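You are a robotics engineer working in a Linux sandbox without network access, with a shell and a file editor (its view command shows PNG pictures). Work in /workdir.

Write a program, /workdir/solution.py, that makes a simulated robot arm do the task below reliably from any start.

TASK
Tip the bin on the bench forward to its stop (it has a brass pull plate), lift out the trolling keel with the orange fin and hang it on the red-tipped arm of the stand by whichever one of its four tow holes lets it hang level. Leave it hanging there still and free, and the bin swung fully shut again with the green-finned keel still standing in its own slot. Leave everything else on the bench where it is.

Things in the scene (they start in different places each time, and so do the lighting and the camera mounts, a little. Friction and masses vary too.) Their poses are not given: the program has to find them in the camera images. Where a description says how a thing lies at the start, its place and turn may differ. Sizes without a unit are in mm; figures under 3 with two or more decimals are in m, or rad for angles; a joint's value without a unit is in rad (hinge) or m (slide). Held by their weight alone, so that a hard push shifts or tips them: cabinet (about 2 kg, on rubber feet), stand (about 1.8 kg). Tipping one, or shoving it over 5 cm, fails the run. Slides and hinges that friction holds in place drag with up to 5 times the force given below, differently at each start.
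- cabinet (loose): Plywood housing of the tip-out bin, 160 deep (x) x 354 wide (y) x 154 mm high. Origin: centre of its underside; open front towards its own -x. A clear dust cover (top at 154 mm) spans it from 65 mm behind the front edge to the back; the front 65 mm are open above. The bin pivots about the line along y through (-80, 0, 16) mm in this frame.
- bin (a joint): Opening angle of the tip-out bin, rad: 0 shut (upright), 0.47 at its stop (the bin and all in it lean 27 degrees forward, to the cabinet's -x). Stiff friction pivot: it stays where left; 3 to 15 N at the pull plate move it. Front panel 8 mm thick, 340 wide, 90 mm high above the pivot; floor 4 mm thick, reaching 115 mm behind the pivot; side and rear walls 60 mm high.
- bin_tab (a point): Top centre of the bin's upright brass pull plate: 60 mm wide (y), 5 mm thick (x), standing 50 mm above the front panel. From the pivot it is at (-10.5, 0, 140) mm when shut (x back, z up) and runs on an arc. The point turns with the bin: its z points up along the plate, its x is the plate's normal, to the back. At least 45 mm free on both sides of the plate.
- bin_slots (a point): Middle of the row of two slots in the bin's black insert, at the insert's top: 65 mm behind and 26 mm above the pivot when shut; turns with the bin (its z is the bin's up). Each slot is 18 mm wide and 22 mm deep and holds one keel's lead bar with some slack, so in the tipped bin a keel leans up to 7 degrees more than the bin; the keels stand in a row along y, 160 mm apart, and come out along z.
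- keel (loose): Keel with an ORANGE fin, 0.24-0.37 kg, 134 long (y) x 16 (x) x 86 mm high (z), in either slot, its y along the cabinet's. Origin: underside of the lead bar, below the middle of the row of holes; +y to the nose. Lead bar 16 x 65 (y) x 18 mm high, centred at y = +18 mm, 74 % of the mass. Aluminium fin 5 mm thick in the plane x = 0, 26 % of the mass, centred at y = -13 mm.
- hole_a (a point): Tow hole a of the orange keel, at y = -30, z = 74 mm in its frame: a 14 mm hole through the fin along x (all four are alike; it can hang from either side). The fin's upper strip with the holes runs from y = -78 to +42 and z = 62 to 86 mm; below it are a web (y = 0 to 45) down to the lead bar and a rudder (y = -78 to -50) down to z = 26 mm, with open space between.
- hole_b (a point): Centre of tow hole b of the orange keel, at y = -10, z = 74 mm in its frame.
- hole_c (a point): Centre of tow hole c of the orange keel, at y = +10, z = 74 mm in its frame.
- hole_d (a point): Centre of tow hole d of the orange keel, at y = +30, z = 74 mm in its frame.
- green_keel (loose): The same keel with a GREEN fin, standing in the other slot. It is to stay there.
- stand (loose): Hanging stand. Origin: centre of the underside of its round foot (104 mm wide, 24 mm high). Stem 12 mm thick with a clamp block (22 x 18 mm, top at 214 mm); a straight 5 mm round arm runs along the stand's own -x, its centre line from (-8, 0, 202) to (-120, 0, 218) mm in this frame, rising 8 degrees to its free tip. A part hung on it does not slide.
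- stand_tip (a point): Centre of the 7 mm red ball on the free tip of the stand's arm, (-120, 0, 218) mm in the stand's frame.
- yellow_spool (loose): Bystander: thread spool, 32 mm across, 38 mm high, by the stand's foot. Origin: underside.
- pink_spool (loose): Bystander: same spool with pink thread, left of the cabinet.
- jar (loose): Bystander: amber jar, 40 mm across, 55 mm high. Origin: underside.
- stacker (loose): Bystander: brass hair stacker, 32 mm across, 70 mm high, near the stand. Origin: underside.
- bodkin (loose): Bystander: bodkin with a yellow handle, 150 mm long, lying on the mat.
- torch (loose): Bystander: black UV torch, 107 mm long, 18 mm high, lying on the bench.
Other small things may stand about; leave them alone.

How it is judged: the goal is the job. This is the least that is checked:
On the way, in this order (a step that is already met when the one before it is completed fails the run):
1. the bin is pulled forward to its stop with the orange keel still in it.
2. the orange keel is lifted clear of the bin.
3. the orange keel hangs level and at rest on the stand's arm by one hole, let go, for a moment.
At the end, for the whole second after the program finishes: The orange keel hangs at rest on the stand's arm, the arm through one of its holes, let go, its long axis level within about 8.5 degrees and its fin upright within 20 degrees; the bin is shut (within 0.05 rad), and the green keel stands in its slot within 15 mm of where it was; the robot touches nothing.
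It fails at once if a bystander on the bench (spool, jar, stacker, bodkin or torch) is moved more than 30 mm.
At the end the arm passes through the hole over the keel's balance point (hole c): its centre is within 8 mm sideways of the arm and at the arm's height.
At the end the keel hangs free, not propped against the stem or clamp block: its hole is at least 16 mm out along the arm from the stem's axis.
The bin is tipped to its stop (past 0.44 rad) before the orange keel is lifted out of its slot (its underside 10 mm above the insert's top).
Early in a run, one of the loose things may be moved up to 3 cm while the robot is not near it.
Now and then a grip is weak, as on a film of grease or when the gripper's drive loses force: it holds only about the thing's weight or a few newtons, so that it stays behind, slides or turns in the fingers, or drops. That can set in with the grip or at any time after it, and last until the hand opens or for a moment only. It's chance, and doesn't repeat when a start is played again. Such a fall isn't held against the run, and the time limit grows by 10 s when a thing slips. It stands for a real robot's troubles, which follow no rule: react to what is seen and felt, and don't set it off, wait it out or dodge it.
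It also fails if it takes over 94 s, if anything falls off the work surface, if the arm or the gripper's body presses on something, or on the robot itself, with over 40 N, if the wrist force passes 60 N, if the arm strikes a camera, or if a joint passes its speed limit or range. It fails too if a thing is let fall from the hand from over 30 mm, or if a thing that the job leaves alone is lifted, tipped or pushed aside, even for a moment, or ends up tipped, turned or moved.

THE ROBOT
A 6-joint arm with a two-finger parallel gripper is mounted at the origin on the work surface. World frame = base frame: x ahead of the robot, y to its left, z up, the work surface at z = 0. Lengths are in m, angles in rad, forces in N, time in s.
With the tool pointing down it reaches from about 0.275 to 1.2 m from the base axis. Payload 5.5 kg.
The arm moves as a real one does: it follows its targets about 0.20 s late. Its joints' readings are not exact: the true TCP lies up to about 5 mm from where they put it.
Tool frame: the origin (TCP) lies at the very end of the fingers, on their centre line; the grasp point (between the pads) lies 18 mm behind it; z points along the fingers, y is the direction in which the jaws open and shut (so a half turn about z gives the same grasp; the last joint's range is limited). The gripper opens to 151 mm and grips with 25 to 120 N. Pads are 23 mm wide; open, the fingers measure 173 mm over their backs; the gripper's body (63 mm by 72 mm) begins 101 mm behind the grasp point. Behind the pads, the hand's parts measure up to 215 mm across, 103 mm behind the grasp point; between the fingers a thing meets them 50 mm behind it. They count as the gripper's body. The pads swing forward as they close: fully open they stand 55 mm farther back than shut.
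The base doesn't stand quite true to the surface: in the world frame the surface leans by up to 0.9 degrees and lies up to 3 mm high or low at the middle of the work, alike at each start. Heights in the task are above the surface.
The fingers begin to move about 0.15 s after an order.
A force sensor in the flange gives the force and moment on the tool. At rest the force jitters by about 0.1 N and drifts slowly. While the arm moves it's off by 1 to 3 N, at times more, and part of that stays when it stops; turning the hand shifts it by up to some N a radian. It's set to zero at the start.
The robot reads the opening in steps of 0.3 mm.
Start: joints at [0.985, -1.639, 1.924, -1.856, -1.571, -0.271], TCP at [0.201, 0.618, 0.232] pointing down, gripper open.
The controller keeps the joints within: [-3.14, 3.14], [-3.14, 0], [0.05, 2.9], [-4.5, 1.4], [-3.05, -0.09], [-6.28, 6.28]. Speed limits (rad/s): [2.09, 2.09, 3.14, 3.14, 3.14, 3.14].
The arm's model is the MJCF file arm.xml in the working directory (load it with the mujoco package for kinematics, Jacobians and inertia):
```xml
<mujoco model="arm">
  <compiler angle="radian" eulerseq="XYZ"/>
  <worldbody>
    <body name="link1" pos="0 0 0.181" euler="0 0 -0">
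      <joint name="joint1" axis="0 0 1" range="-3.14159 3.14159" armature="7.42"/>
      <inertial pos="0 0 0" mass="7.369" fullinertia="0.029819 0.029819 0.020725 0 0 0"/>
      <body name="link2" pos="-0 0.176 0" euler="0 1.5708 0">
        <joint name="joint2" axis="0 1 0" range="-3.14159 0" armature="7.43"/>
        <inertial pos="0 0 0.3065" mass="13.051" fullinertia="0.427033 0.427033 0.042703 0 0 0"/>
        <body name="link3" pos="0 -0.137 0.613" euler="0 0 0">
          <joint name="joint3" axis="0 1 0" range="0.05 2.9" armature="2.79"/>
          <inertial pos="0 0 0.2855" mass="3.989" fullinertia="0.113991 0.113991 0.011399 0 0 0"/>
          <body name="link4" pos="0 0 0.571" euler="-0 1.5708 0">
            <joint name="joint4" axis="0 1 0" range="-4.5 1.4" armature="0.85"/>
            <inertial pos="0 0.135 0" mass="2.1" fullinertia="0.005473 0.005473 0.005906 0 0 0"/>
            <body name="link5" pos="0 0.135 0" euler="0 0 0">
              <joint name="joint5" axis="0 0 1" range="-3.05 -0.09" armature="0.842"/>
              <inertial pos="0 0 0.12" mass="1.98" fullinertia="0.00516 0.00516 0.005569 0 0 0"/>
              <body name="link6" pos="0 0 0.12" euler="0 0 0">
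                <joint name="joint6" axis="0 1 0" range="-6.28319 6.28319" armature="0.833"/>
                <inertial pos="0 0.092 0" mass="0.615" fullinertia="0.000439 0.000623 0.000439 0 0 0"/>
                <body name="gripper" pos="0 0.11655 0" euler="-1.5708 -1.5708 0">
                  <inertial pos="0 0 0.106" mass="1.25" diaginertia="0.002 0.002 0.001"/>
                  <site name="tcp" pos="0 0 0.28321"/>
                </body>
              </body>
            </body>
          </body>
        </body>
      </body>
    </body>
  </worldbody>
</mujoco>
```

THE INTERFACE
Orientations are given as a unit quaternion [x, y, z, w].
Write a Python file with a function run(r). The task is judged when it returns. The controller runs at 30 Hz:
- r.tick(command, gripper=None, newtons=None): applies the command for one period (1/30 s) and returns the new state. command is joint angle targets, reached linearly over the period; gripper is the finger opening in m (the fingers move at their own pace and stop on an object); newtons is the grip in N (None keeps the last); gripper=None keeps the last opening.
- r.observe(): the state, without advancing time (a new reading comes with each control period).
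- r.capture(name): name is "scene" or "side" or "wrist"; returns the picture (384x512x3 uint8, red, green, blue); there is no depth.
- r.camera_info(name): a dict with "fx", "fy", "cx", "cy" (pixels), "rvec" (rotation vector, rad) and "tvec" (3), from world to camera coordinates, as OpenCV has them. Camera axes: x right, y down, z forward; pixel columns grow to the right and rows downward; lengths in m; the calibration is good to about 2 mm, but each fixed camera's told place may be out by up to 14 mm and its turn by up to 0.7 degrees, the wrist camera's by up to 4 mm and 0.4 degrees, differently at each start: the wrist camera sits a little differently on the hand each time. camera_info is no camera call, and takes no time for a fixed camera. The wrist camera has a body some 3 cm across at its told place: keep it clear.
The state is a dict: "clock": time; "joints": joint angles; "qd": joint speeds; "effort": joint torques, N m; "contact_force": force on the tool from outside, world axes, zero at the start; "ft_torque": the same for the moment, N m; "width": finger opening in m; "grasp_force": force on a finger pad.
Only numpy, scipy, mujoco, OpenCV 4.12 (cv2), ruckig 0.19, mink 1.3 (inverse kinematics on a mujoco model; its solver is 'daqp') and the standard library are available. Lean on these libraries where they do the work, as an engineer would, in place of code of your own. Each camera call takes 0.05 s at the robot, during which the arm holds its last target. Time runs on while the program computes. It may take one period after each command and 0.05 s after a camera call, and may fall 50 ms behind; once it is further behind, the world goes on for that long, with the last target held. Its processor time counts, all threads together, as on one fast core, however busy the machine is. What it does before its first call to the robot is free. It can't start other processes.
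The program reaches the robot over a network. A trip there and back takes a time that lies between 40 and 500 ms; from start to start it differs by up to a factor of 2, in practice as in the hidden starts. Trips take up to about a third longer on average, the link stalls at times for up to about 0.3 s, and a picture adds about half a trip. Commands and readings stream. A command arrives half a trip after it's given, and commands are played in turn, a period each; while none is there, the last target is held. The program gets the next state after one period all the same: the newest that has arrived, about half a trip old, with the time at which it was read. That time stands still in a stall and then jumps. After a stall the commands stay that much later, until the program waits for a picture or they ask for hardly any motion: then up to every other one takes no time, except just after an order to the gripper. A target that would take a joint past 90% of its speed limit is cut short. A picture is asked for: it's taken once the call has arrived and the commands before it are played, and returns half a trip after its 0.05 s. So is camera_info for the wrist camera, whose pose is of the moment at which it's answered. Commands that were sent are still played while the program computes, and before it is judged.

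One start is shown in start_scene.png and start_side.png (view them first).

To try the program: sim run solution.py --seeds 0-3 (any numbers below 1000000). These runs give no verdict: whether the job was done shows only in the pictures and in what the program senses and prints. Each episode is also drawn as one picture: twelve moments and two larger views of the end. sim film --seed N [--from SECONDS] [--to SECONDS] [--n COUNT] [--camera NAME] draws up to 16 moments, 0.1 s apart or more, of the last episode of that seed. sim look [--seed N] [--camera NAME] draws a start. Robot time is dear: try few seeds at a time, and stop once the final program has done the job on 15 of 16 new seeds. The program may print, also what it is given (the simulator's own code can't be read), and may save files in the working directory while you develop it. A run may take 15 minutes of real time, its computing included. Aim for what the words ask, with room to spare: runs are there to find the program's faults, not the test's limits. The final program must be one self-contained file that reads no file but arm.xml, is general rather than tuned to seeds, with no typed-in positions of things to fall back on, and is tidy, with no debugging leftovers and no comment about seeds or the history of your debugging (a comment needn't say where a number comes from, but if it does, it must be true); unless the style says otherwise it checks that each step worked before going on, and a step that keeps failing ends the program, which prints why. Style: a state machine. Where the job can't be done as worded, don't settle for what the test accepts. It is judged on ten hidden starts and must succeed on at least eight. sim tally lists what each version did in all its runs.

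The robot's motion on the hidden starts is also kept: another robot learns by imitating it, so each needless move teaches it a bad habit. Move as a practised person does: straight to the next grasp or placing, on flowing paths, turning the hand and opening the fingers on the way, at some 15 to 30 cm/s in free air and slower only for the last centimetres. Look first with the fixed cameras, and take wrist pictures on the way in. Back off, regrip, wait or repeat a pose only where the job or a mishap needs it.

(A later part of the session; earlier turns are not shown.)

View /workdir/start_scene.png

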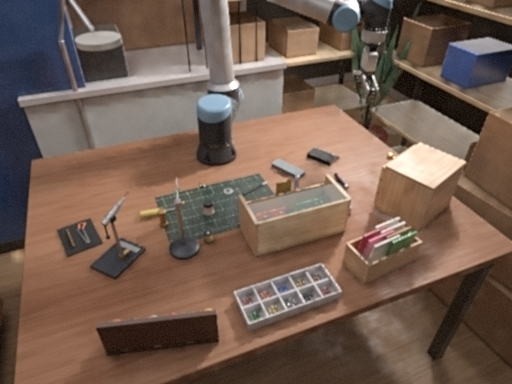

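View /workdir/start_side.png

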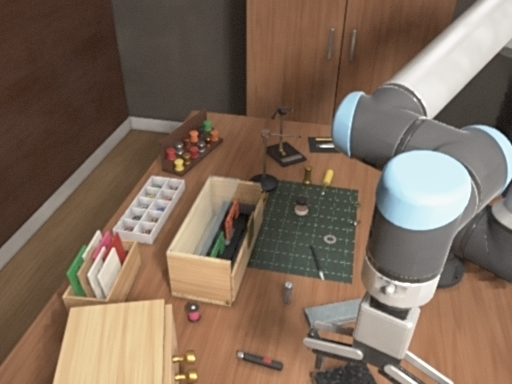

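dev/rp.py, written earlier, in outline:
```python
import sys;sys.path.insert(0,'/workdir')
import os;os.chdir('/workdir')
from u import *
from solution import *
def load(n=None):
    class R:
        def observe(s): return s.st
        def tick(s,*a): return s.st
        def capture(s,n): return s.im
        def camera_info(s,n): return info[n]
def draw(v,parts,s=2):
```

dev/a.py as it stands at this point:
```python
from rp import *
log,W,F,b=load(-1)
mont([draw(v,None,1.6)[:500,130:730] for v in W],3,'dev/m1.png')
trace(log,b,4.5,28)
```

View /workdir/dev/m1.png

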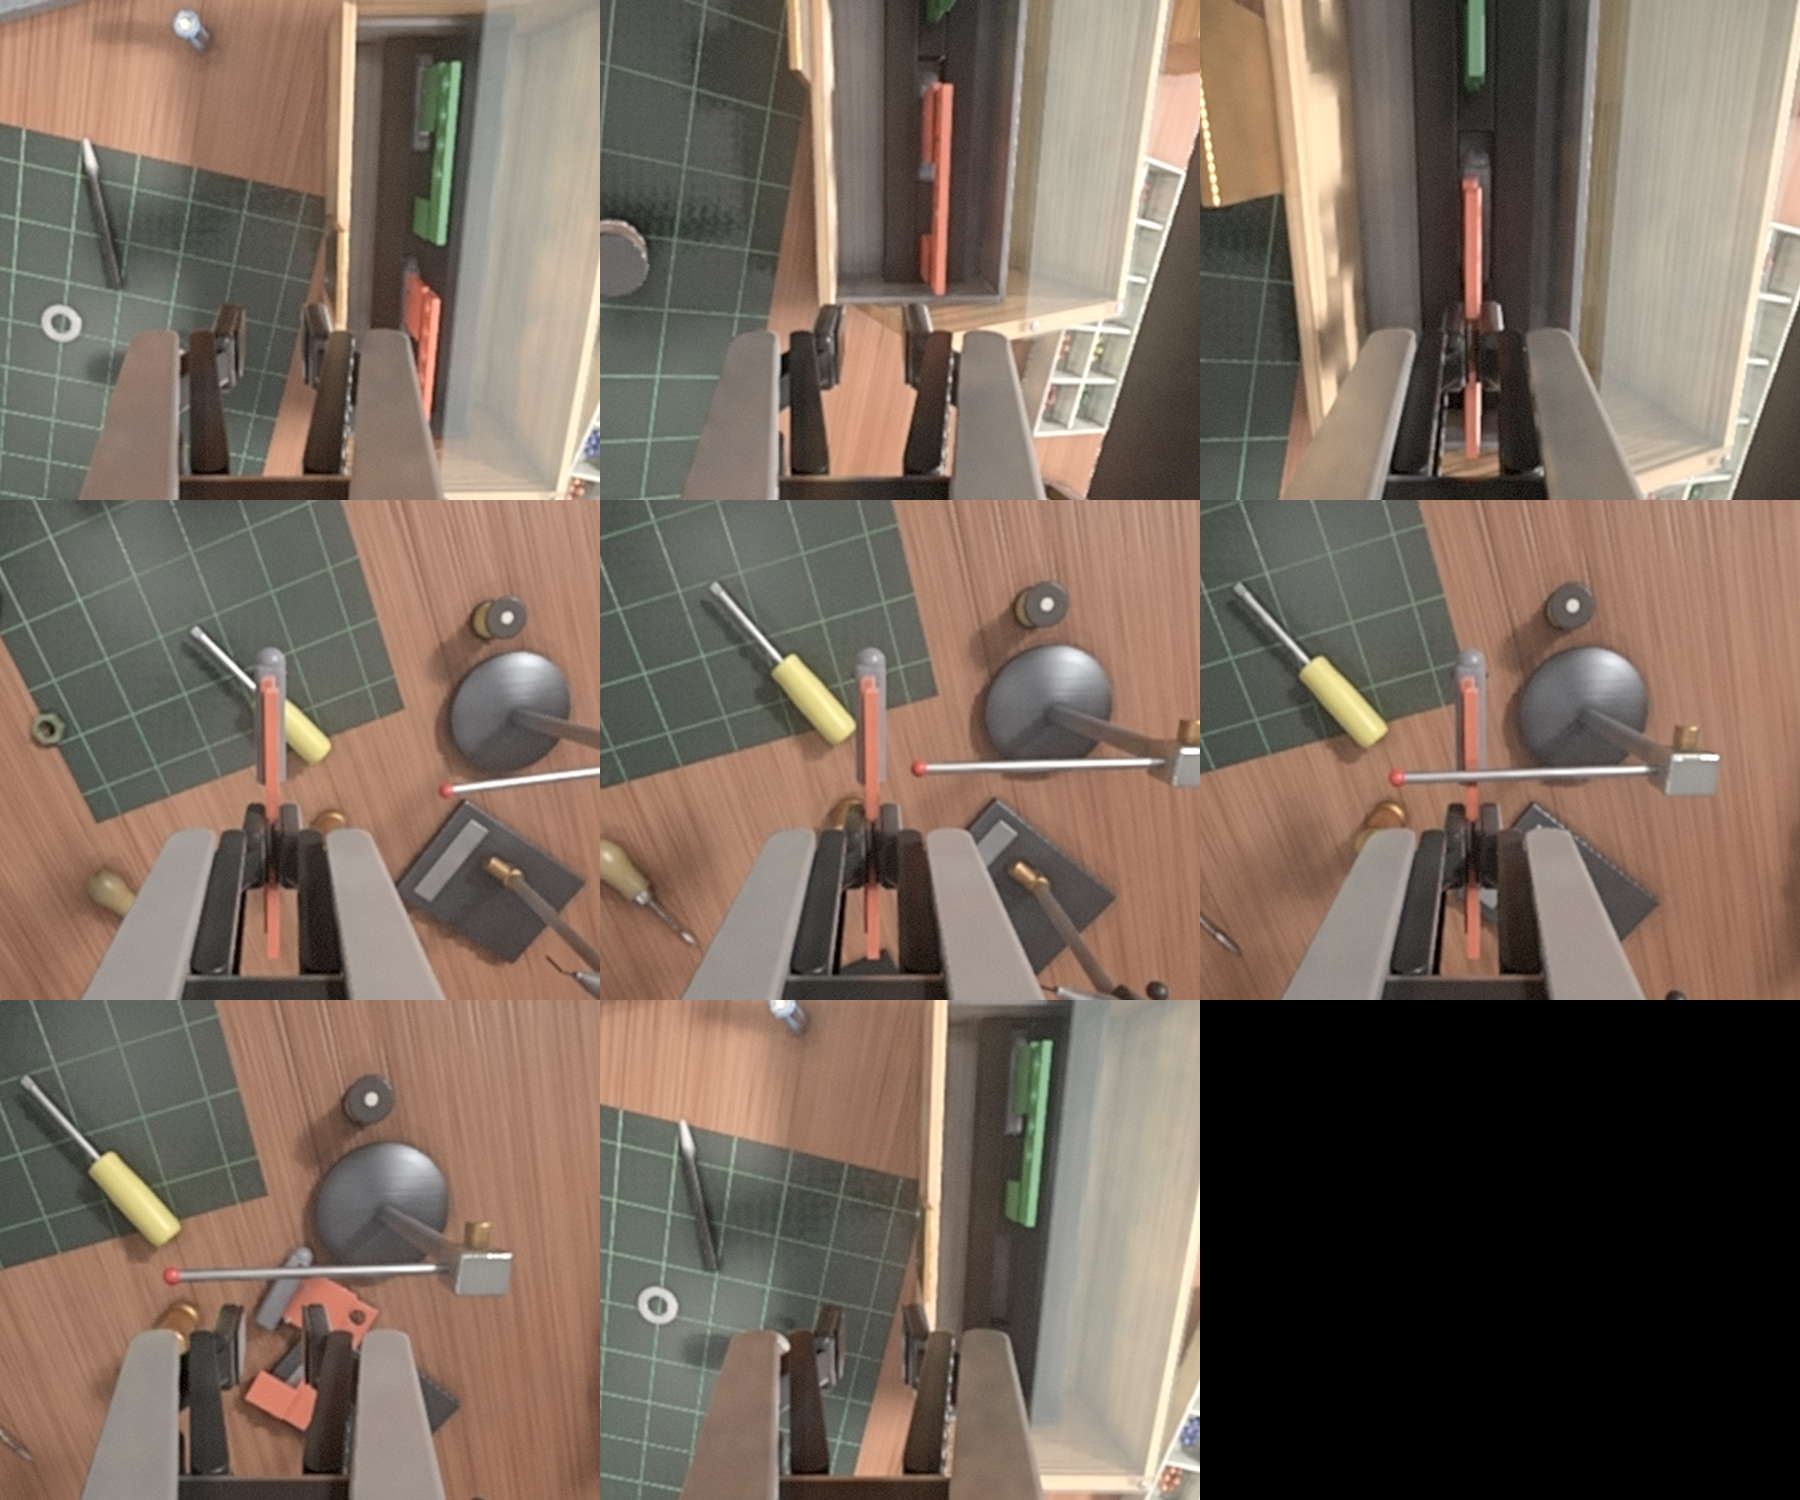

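```bash
cd /workdir; cat > dev/a.py <<'E'
from rp import *
log,W,F,b=load(-1)
held=np.linalg.inv(GRASP)
ims=[]
for v in W[2:6]:
    ims.append(draw(v,[(FIN,v.hand@held)],6)[80*6:305*6,215*6:295*6])
mont(ims,4,'dev/m1.png')
ims=[]
for v in F[2:4]:
    u=v.project(W[4].hand[:3,3]).astype(int);ims.append(draw(v,[(FIN,W[4].hand@held)],10)[(u[1]-40)*10:(u[1]+40)*10,(u[0]-45)*10:(u[0]+45)*10])
mont(ims,2,'dev/m2.png')
for v in W[2:6]:
    for P in ([0,42,86],[0,-78,86],[0,45,62],[0,56,9]): print(v.project(apply(v.hand@held,np.array(P)*MM)),end='')
    print()
E
python dev/a.py
```

View /workdir/dev/m1.png

View /workdir/dev/m2.png

```text
[249.8356 122.8765][250.8512 292.714 ][250.4934 114.5698][251.5322  95.6352]
[249.8356 122.8765][250.8512 292.714 ][250.4934 114.5698][251.5322  95.6352]
[249.8356 122.8765][250.8512 292.714 ][250.4934 114.5698][251.5322  95.6352]
[249.8356 122.8765][250.8512 292.714 ][250.4934 114.5698][251.5322  95.6352]
```

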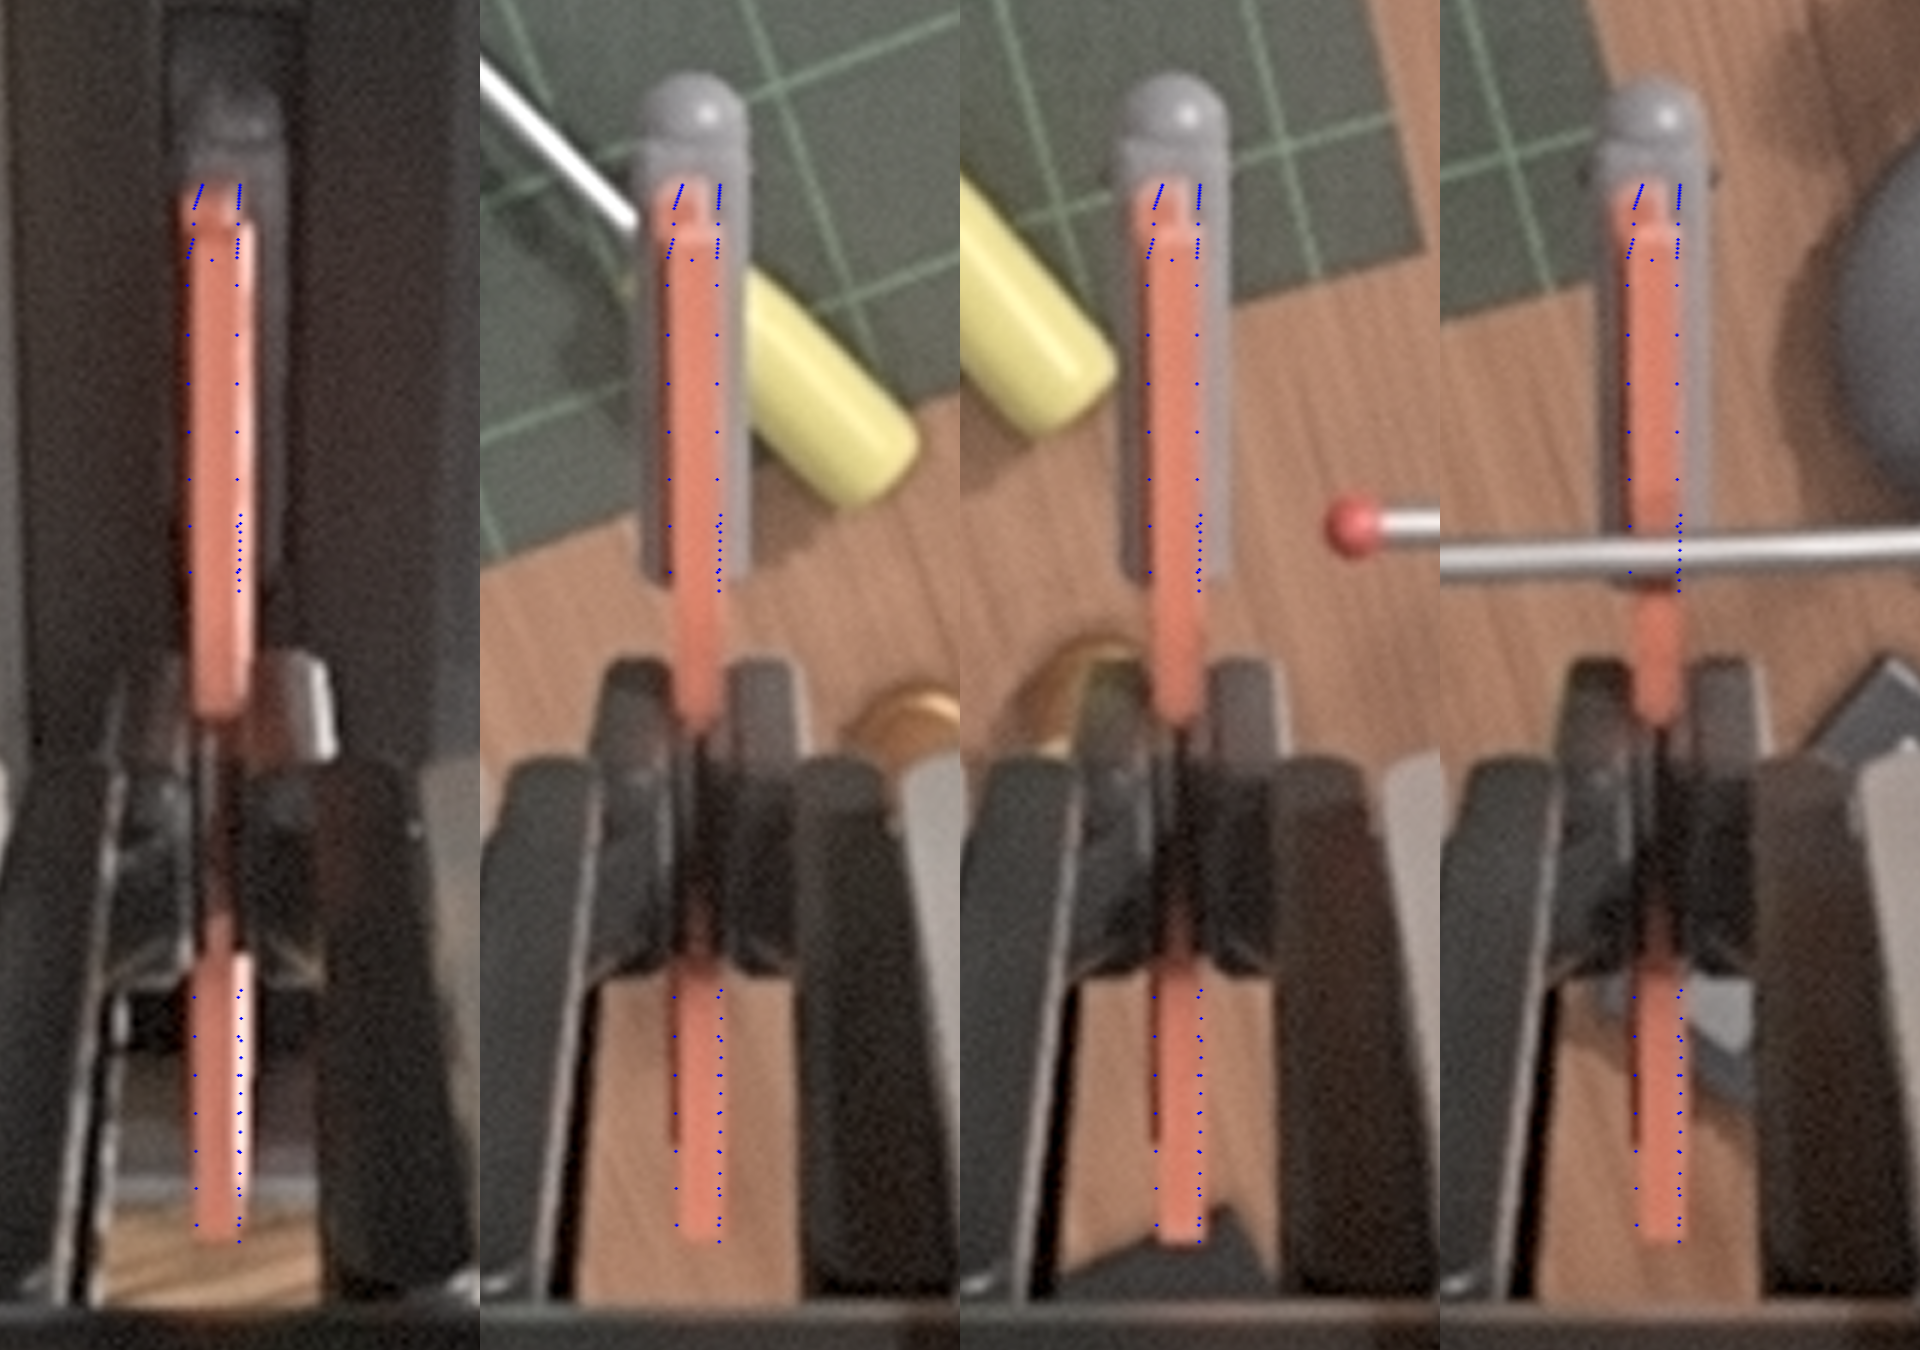

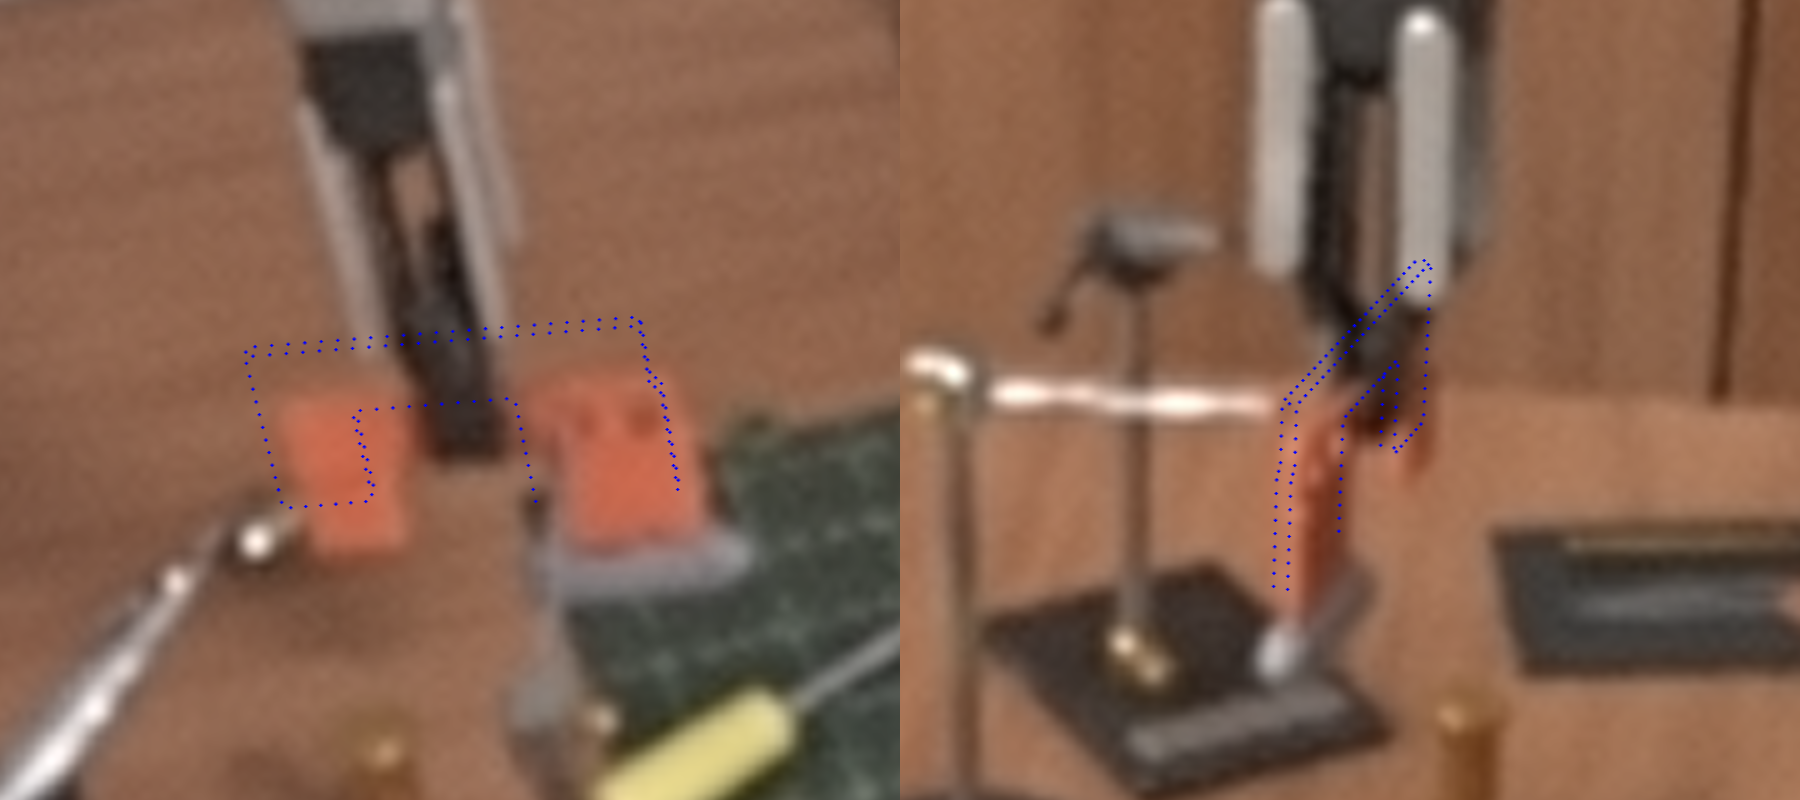

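```bash
cd /workdir; cat > dev/a.py <<'E'
from rp import *
log,W,F,b=load(-1)
c0,s=find_cabinet(W[0],[.59,.12,0,.225]);c1,a,s=find_bin(W[1],c0);B=bin_frame(frame(c1),a);k,s=find_keel(W[1],B,-1)
c2,a2,s=find_bin(W[2],c1);print(c2,a2,s)
i1=draw(W[0],cabinet_parts(c0),4)[:1300,1050:1950]
i2=draw(W[1],cabinet_parts(c1,a)+[(FIN,B@frame(k))],4)[:1300,750:1750]
cv2.imwrite('dev/m1.png',np.hstack([i1,i2]))
cv2.imwrite('dev/m2.png',draw(W[1],[(FIN,B@frame(k))],9)[20*9:200*9,255*9:315*9])
print(pose_of(np.linalg.inv(W[2].hand)@B@frame(k)))
E
python dev/a.py
```

View /workdir/dev/m1.png

View /workdir/dev/m2.png

```text
[ 0.5974  0.1091  0.002   0.2275 -0.0136 -0.0082] 0.45209349326452447 0.8651685393258427
[-0.0014  0.0182 -0.0575 -0.0049 -0.0212 -0.0013]
```

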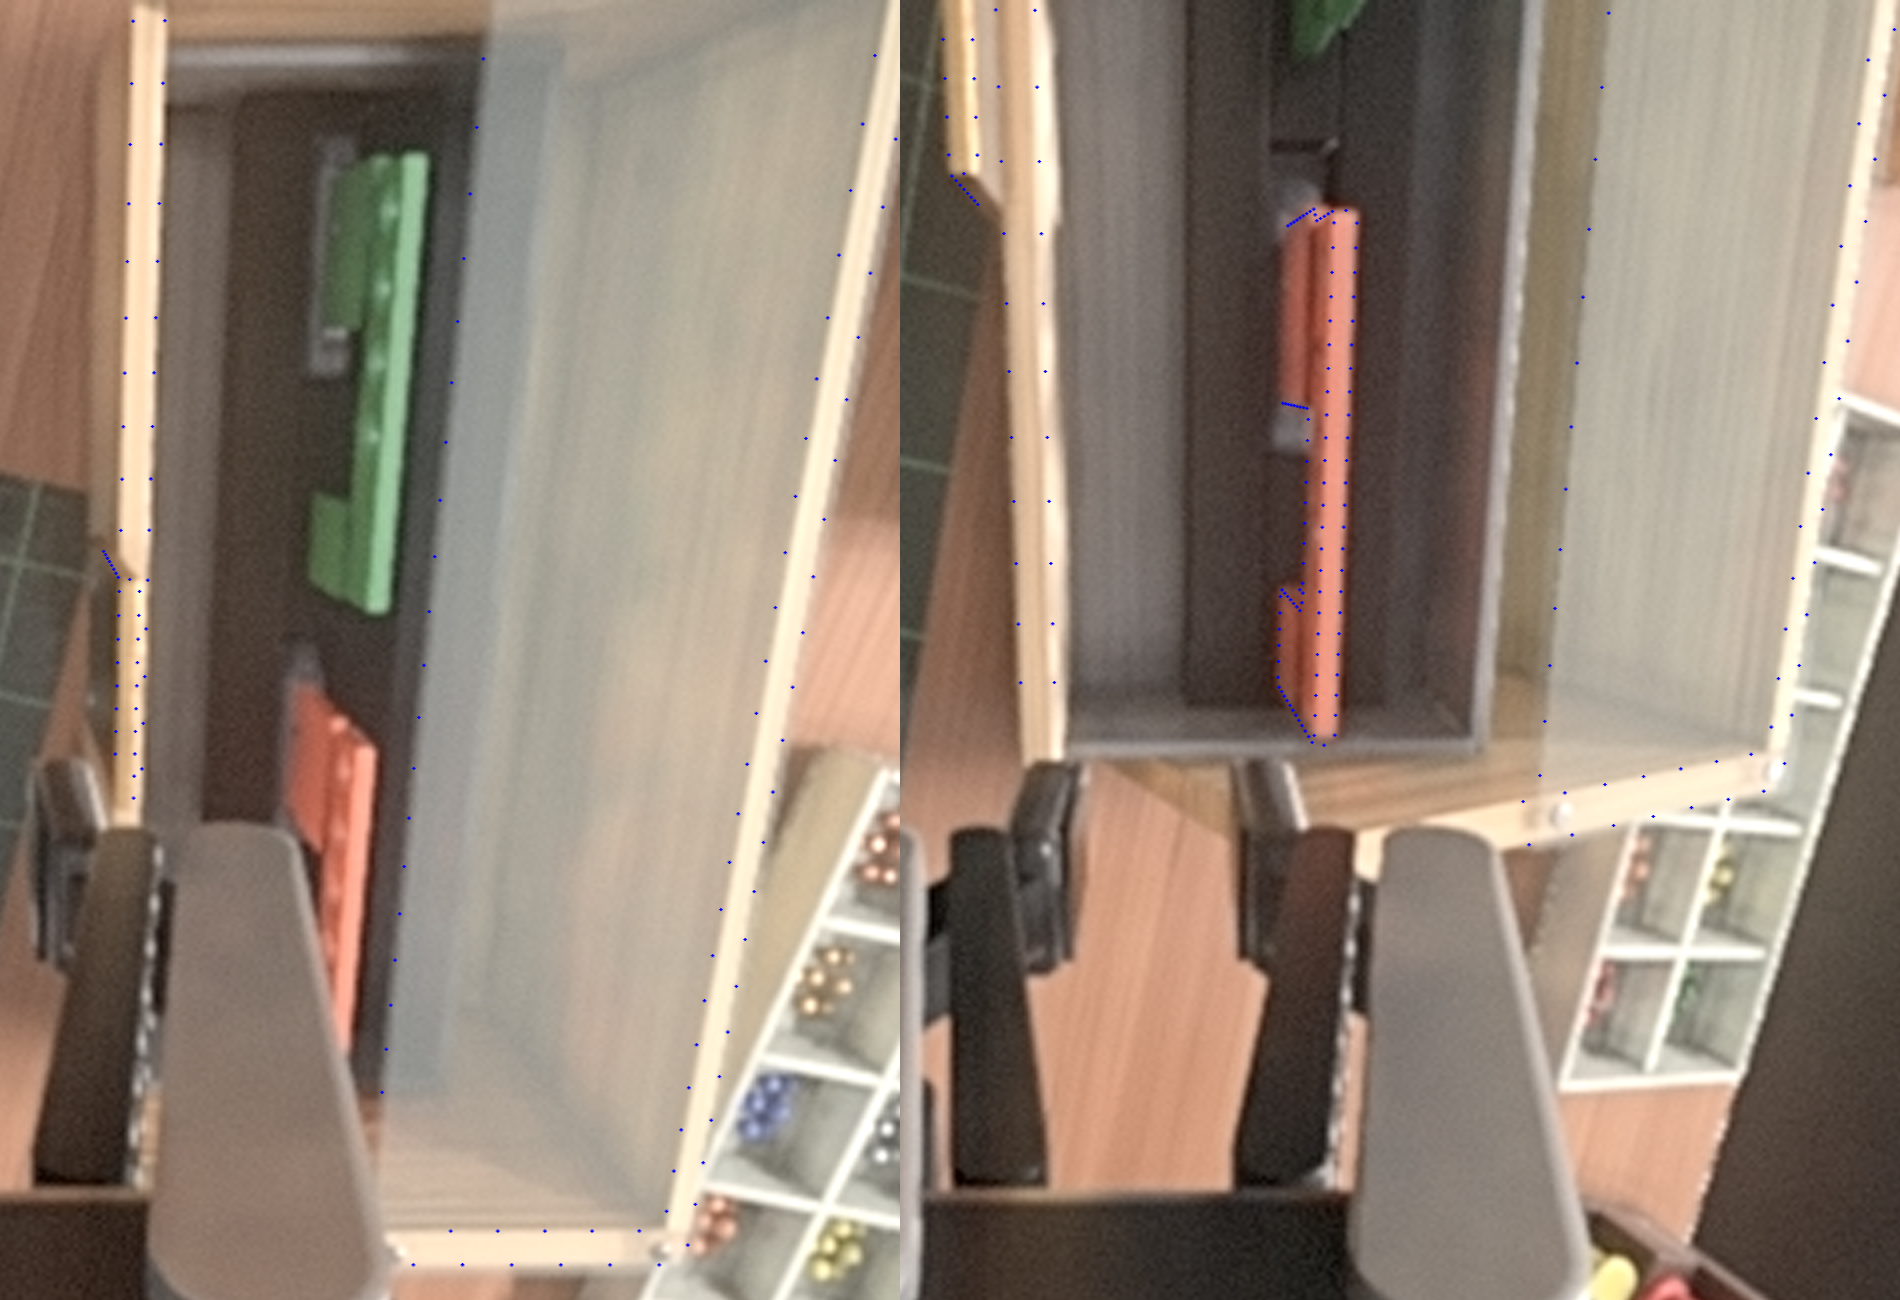

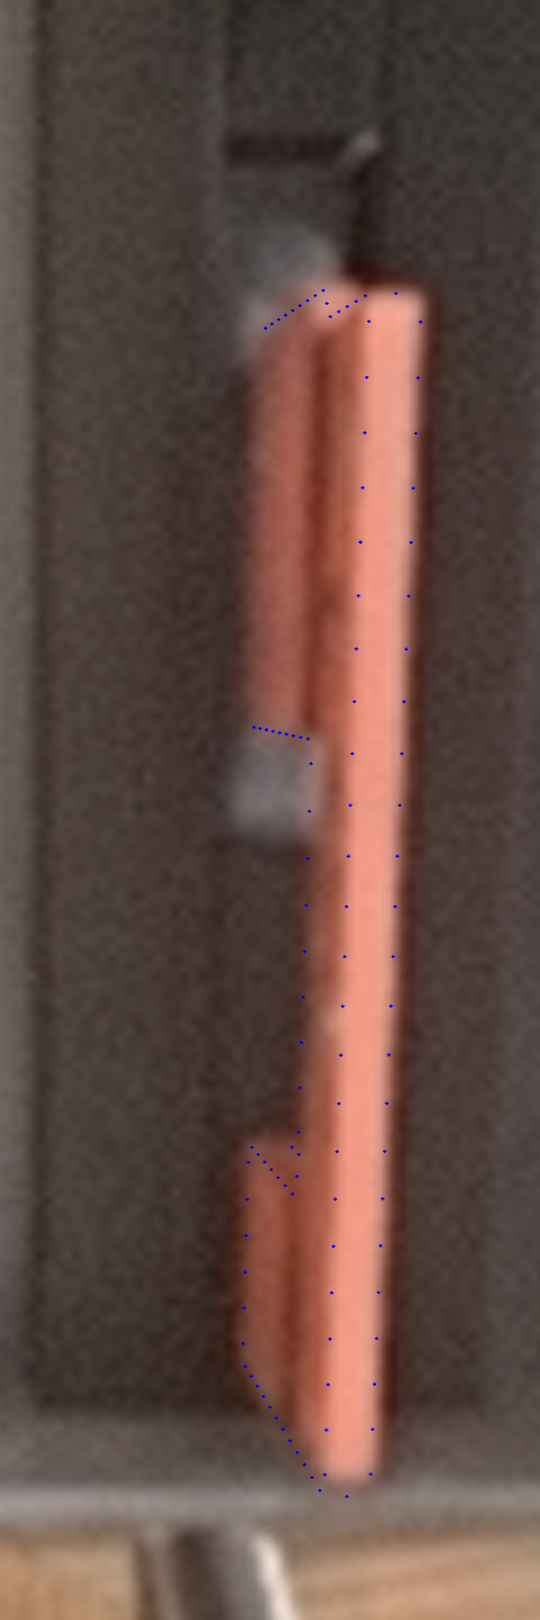

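```bash
cd /workdir; cat > dev/a.py <<'E'
from rp import *
log,W,F,b=load(-1)
for i,e in enumerate(log):
    if e[0]=='cap' and e[1]=='wrist' and i>10:
        t=[x for x in log[:i] if x[0]=='tick'][-1];b.state={'joints':t[1]};c=b.hand()[:3,3]
        for x in [log[i-1]]+log[i+1:i+5]:
            if x[0] in('obs','tick'): b.state=x[-1];print('%.3f'%x[-1]['clock'],np.round((b.hand()[:3,3]-c)*1000,2),end=' ')
        print()
_,pics=pickle.load(open('dev/p1.pkl','rb'))
V=[];A=[]
for p in [p for p in pics if p[0]=='wrist'][1:5]:
    b.r.st=p[5];b.r.im=p[1];V.append(b.wrist_view())
V+=[W[0],W[7],W[1],W[2]]
c=np.array([.598,.109,.003,.232,0,0]);P=[];M=[]
for v in V:
    cc,a,s=find_bin(v,c);P.append(np.r_[cc,a]);print(P[-1],s)
    parts=cabinet_parts(cc,a);pts,tan=placed(parts);uv=v.project(pts);n=(v.project(pts+MM*tan)-uv)[:,::-1]*[1,-1];n/=np.linalg.norm(n,axis=1)[:,None]
    seen=np.flatnonzero(unhidden(parts,pts,v.eye)&v.shows(uv+2*n)&v.shows(uv-2*n));d,f=nearest_edges(v,uv[seen],n[seen],2.);u=seen[f];M.append((u,uv[u]+d[f,None]*n[u],n[u]))
names='rimz backin backout sidein sideout coverx coverz panelout panelin plateout platein'.split()
def pts(p,d):
    q=CABINET.points.copy();o=CABINET.points/MM;eq=lambda a,b:abs(a-b)<1e-6;d=d*MM
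    q[eq(o[:,2],150),2]+=d[0];q[eq(o[:,0],72),0]+=d[1];q[eq(o[:,0],80),0]+=d[2]
    m=eq(abs(o[:,1]),165);q[m,1]+=np.sign(o[m,1])*d[3];m=eq(abs(o[:,1]),177);q[m,1]+=np.sign(o[m,1])*d[4]
    m=eq(o[:,2],152);q[m,0]+=d[5];q[m,2]+=d[6]
    r=PANEL.points.copy();r[eq(r[:,0],-.008),0]+=d[7];r[eq(r[:,0],0),0]+=d[8]
    t=PLATE.points.copy();t[eq(t[:,0],-.013),0]+=d[9];t[eq(t[:,0],-.008),0]+=d[10]
    C=frame(p[:6]);B=bin_frame(C,p[6]);return np.vstack([apply(C,q),apply(B,r),apply(B,t)])
def cost(x):
    d=x[:11];Q=x[11:].reshape(-1,7);o=[d/[3,3,.7,3,.7,.7,2,.5,.5,.5,.5],Q[:5,6]/.002,((Q[:,:6]-Q[:,:6].mean(0))/[.0015,.0015,.001,.003,.003,.003]).ravel()]
    for v,q,(u,e,n) in zip(V,Q,M):
        r=((v.project(pts(q,d)[u])-e)*n).sum(1)/.4;o.append(np.sign(r)*np.sqrt(np.log1p(r*r)))
    return np.concatenate(o)
x=least_squares(cost,np.r_[np.zeros(11),np.ravel(P)],x_scale='jac').x
print(dict(zip(names,x[:11].round(2).tolist())));print(x[11:].reshape(-1,7))
E
python dev/a.py
```

```text
4.042 [-2.69  5.94 -0.15] 4.383 [-0.07  0.16 -0.01] 4.492 [-0.03  0.06  0.01] 4.525 [-0.03  0.03 -0.02] 4.558 [0.01 0.03 0.01] 
8.883 [-2.81  6.01 -1.21] 9.208 [-0.12  0.18 -0.05] 9.292 [-0.03  0.07 -0.  ] 9.325 [-0.03  0.06 -0.02] 9.358 [-0.03  0.05 -0.03] 
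11.683 [0.97 0.07 1.05] 12.008 [0.95 0.07 1.02] 12.025 [0.96 0.07 1.01] 12.075 [0.96 0.09 1.03] 12.108 [0.99 0.07 1.07] 
14.875 [ 2.19  5.52 -0.  ] 15.192 [-0.06  0.39 -0.29] 15.217 [-0.09  0.37 -0.33] 15.258 [-0.09  0.3  -0.32] 15.292 [-0.13  0.29 -0.34] 
16.492 [-1.8   1.37  0.4 ] 16.817 [-0.22  0.25 -0.32] 
19.925 [-1.23  0.73 -0.71] 20.233 [-0.55  0.52 -0.82] 20.325 [-0.52  0.51 -0.79] 20.358 [-0.51  0.5  -0.8 ] 20.392 [-0.52  0.52 -0.83] 
21.825 [0.01 0.   0.01] 22.142 [ 0.   -0.03  0.02] 22.175 [-0.02 -0.03  0.03] 22.200 [-0.01  0.02 -0.02] 22.242 [0. 0. 0.] 
28.208 [ 2.74  1.06 -4.39] 28.517 [ 0.14  0.05 -0.16] 
[0.6025 0.1109 0.0031 0.2362 0.0009 0.0037 0.0149] 0.7698412698412699
[ 0.5984  0.1103  0.0065  0.2308 -0.0062 -0.     -0.0054] 0.75
[ 0.5997  0.1112  0.0041  0.2344  0.006  -0.0034 -0.006 ] 0.7299270072992701
[ 0.5986  0.1083  0.0031  0.2322 -0.0062 -0.0053  0.0127] 0.88
[ 0.6003  0.1102  0.0038  0.2357  0.0064  0.0008 -0.0053] 0.7380952380952381
[ 0.5983  0.1093  0.0035  0.2313  0.0089 -0.0026  0.0021] 0.784
[ 0.5945  0.1082  0.0036  0.2331 -0.0156 -0.0043  0.4491] 0.8064516129032258
[ 0.6011  0.1088 -0.      0.2262 -0.002  -0.0087  0.4813] 0.7391304347826086
{'rimz': 0.84, 'backin': 2.1, 'backout': 1.05, 'sidein': 0.3, 'sideout': 0.96, 'coverx': -0.89, 'coverz': 3.78, 'panelout': -0.38, 'panelin': 0.22, 'plateout': -0.38, 'platein': 0.29}
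[[ 0.6012  0.1081  0.0015  0.2313 -0.0039 -0.006   0.0022]
 [ 0.5991  0.1078  0.0007  0.2304 -0.0092 -0.0077  0.0015]
 [ 0.5999  0.1093  0.0002  0.2312 -0.0003 -0.0072 -0.0006]
 [ 0.5993  0.1078  0.0005  0.2296 -0.0025 -0.008   0.0002]
 [ 0.6004  0.1088  0.0006  0.232   0.0005 -0.0064 -0.0028]
 [ 0.598   0.1082  0.0005  0.2285  0.0016 -0.0063  0.0015]
 [ 0.5973  0.1079 -0.0001  0.2276 -0.0052 -0.0096  0.443 ]
 [ 0.5984  0.1087 -0.0004  0.2284 -0.006  -0.0086  0.4658]]
```

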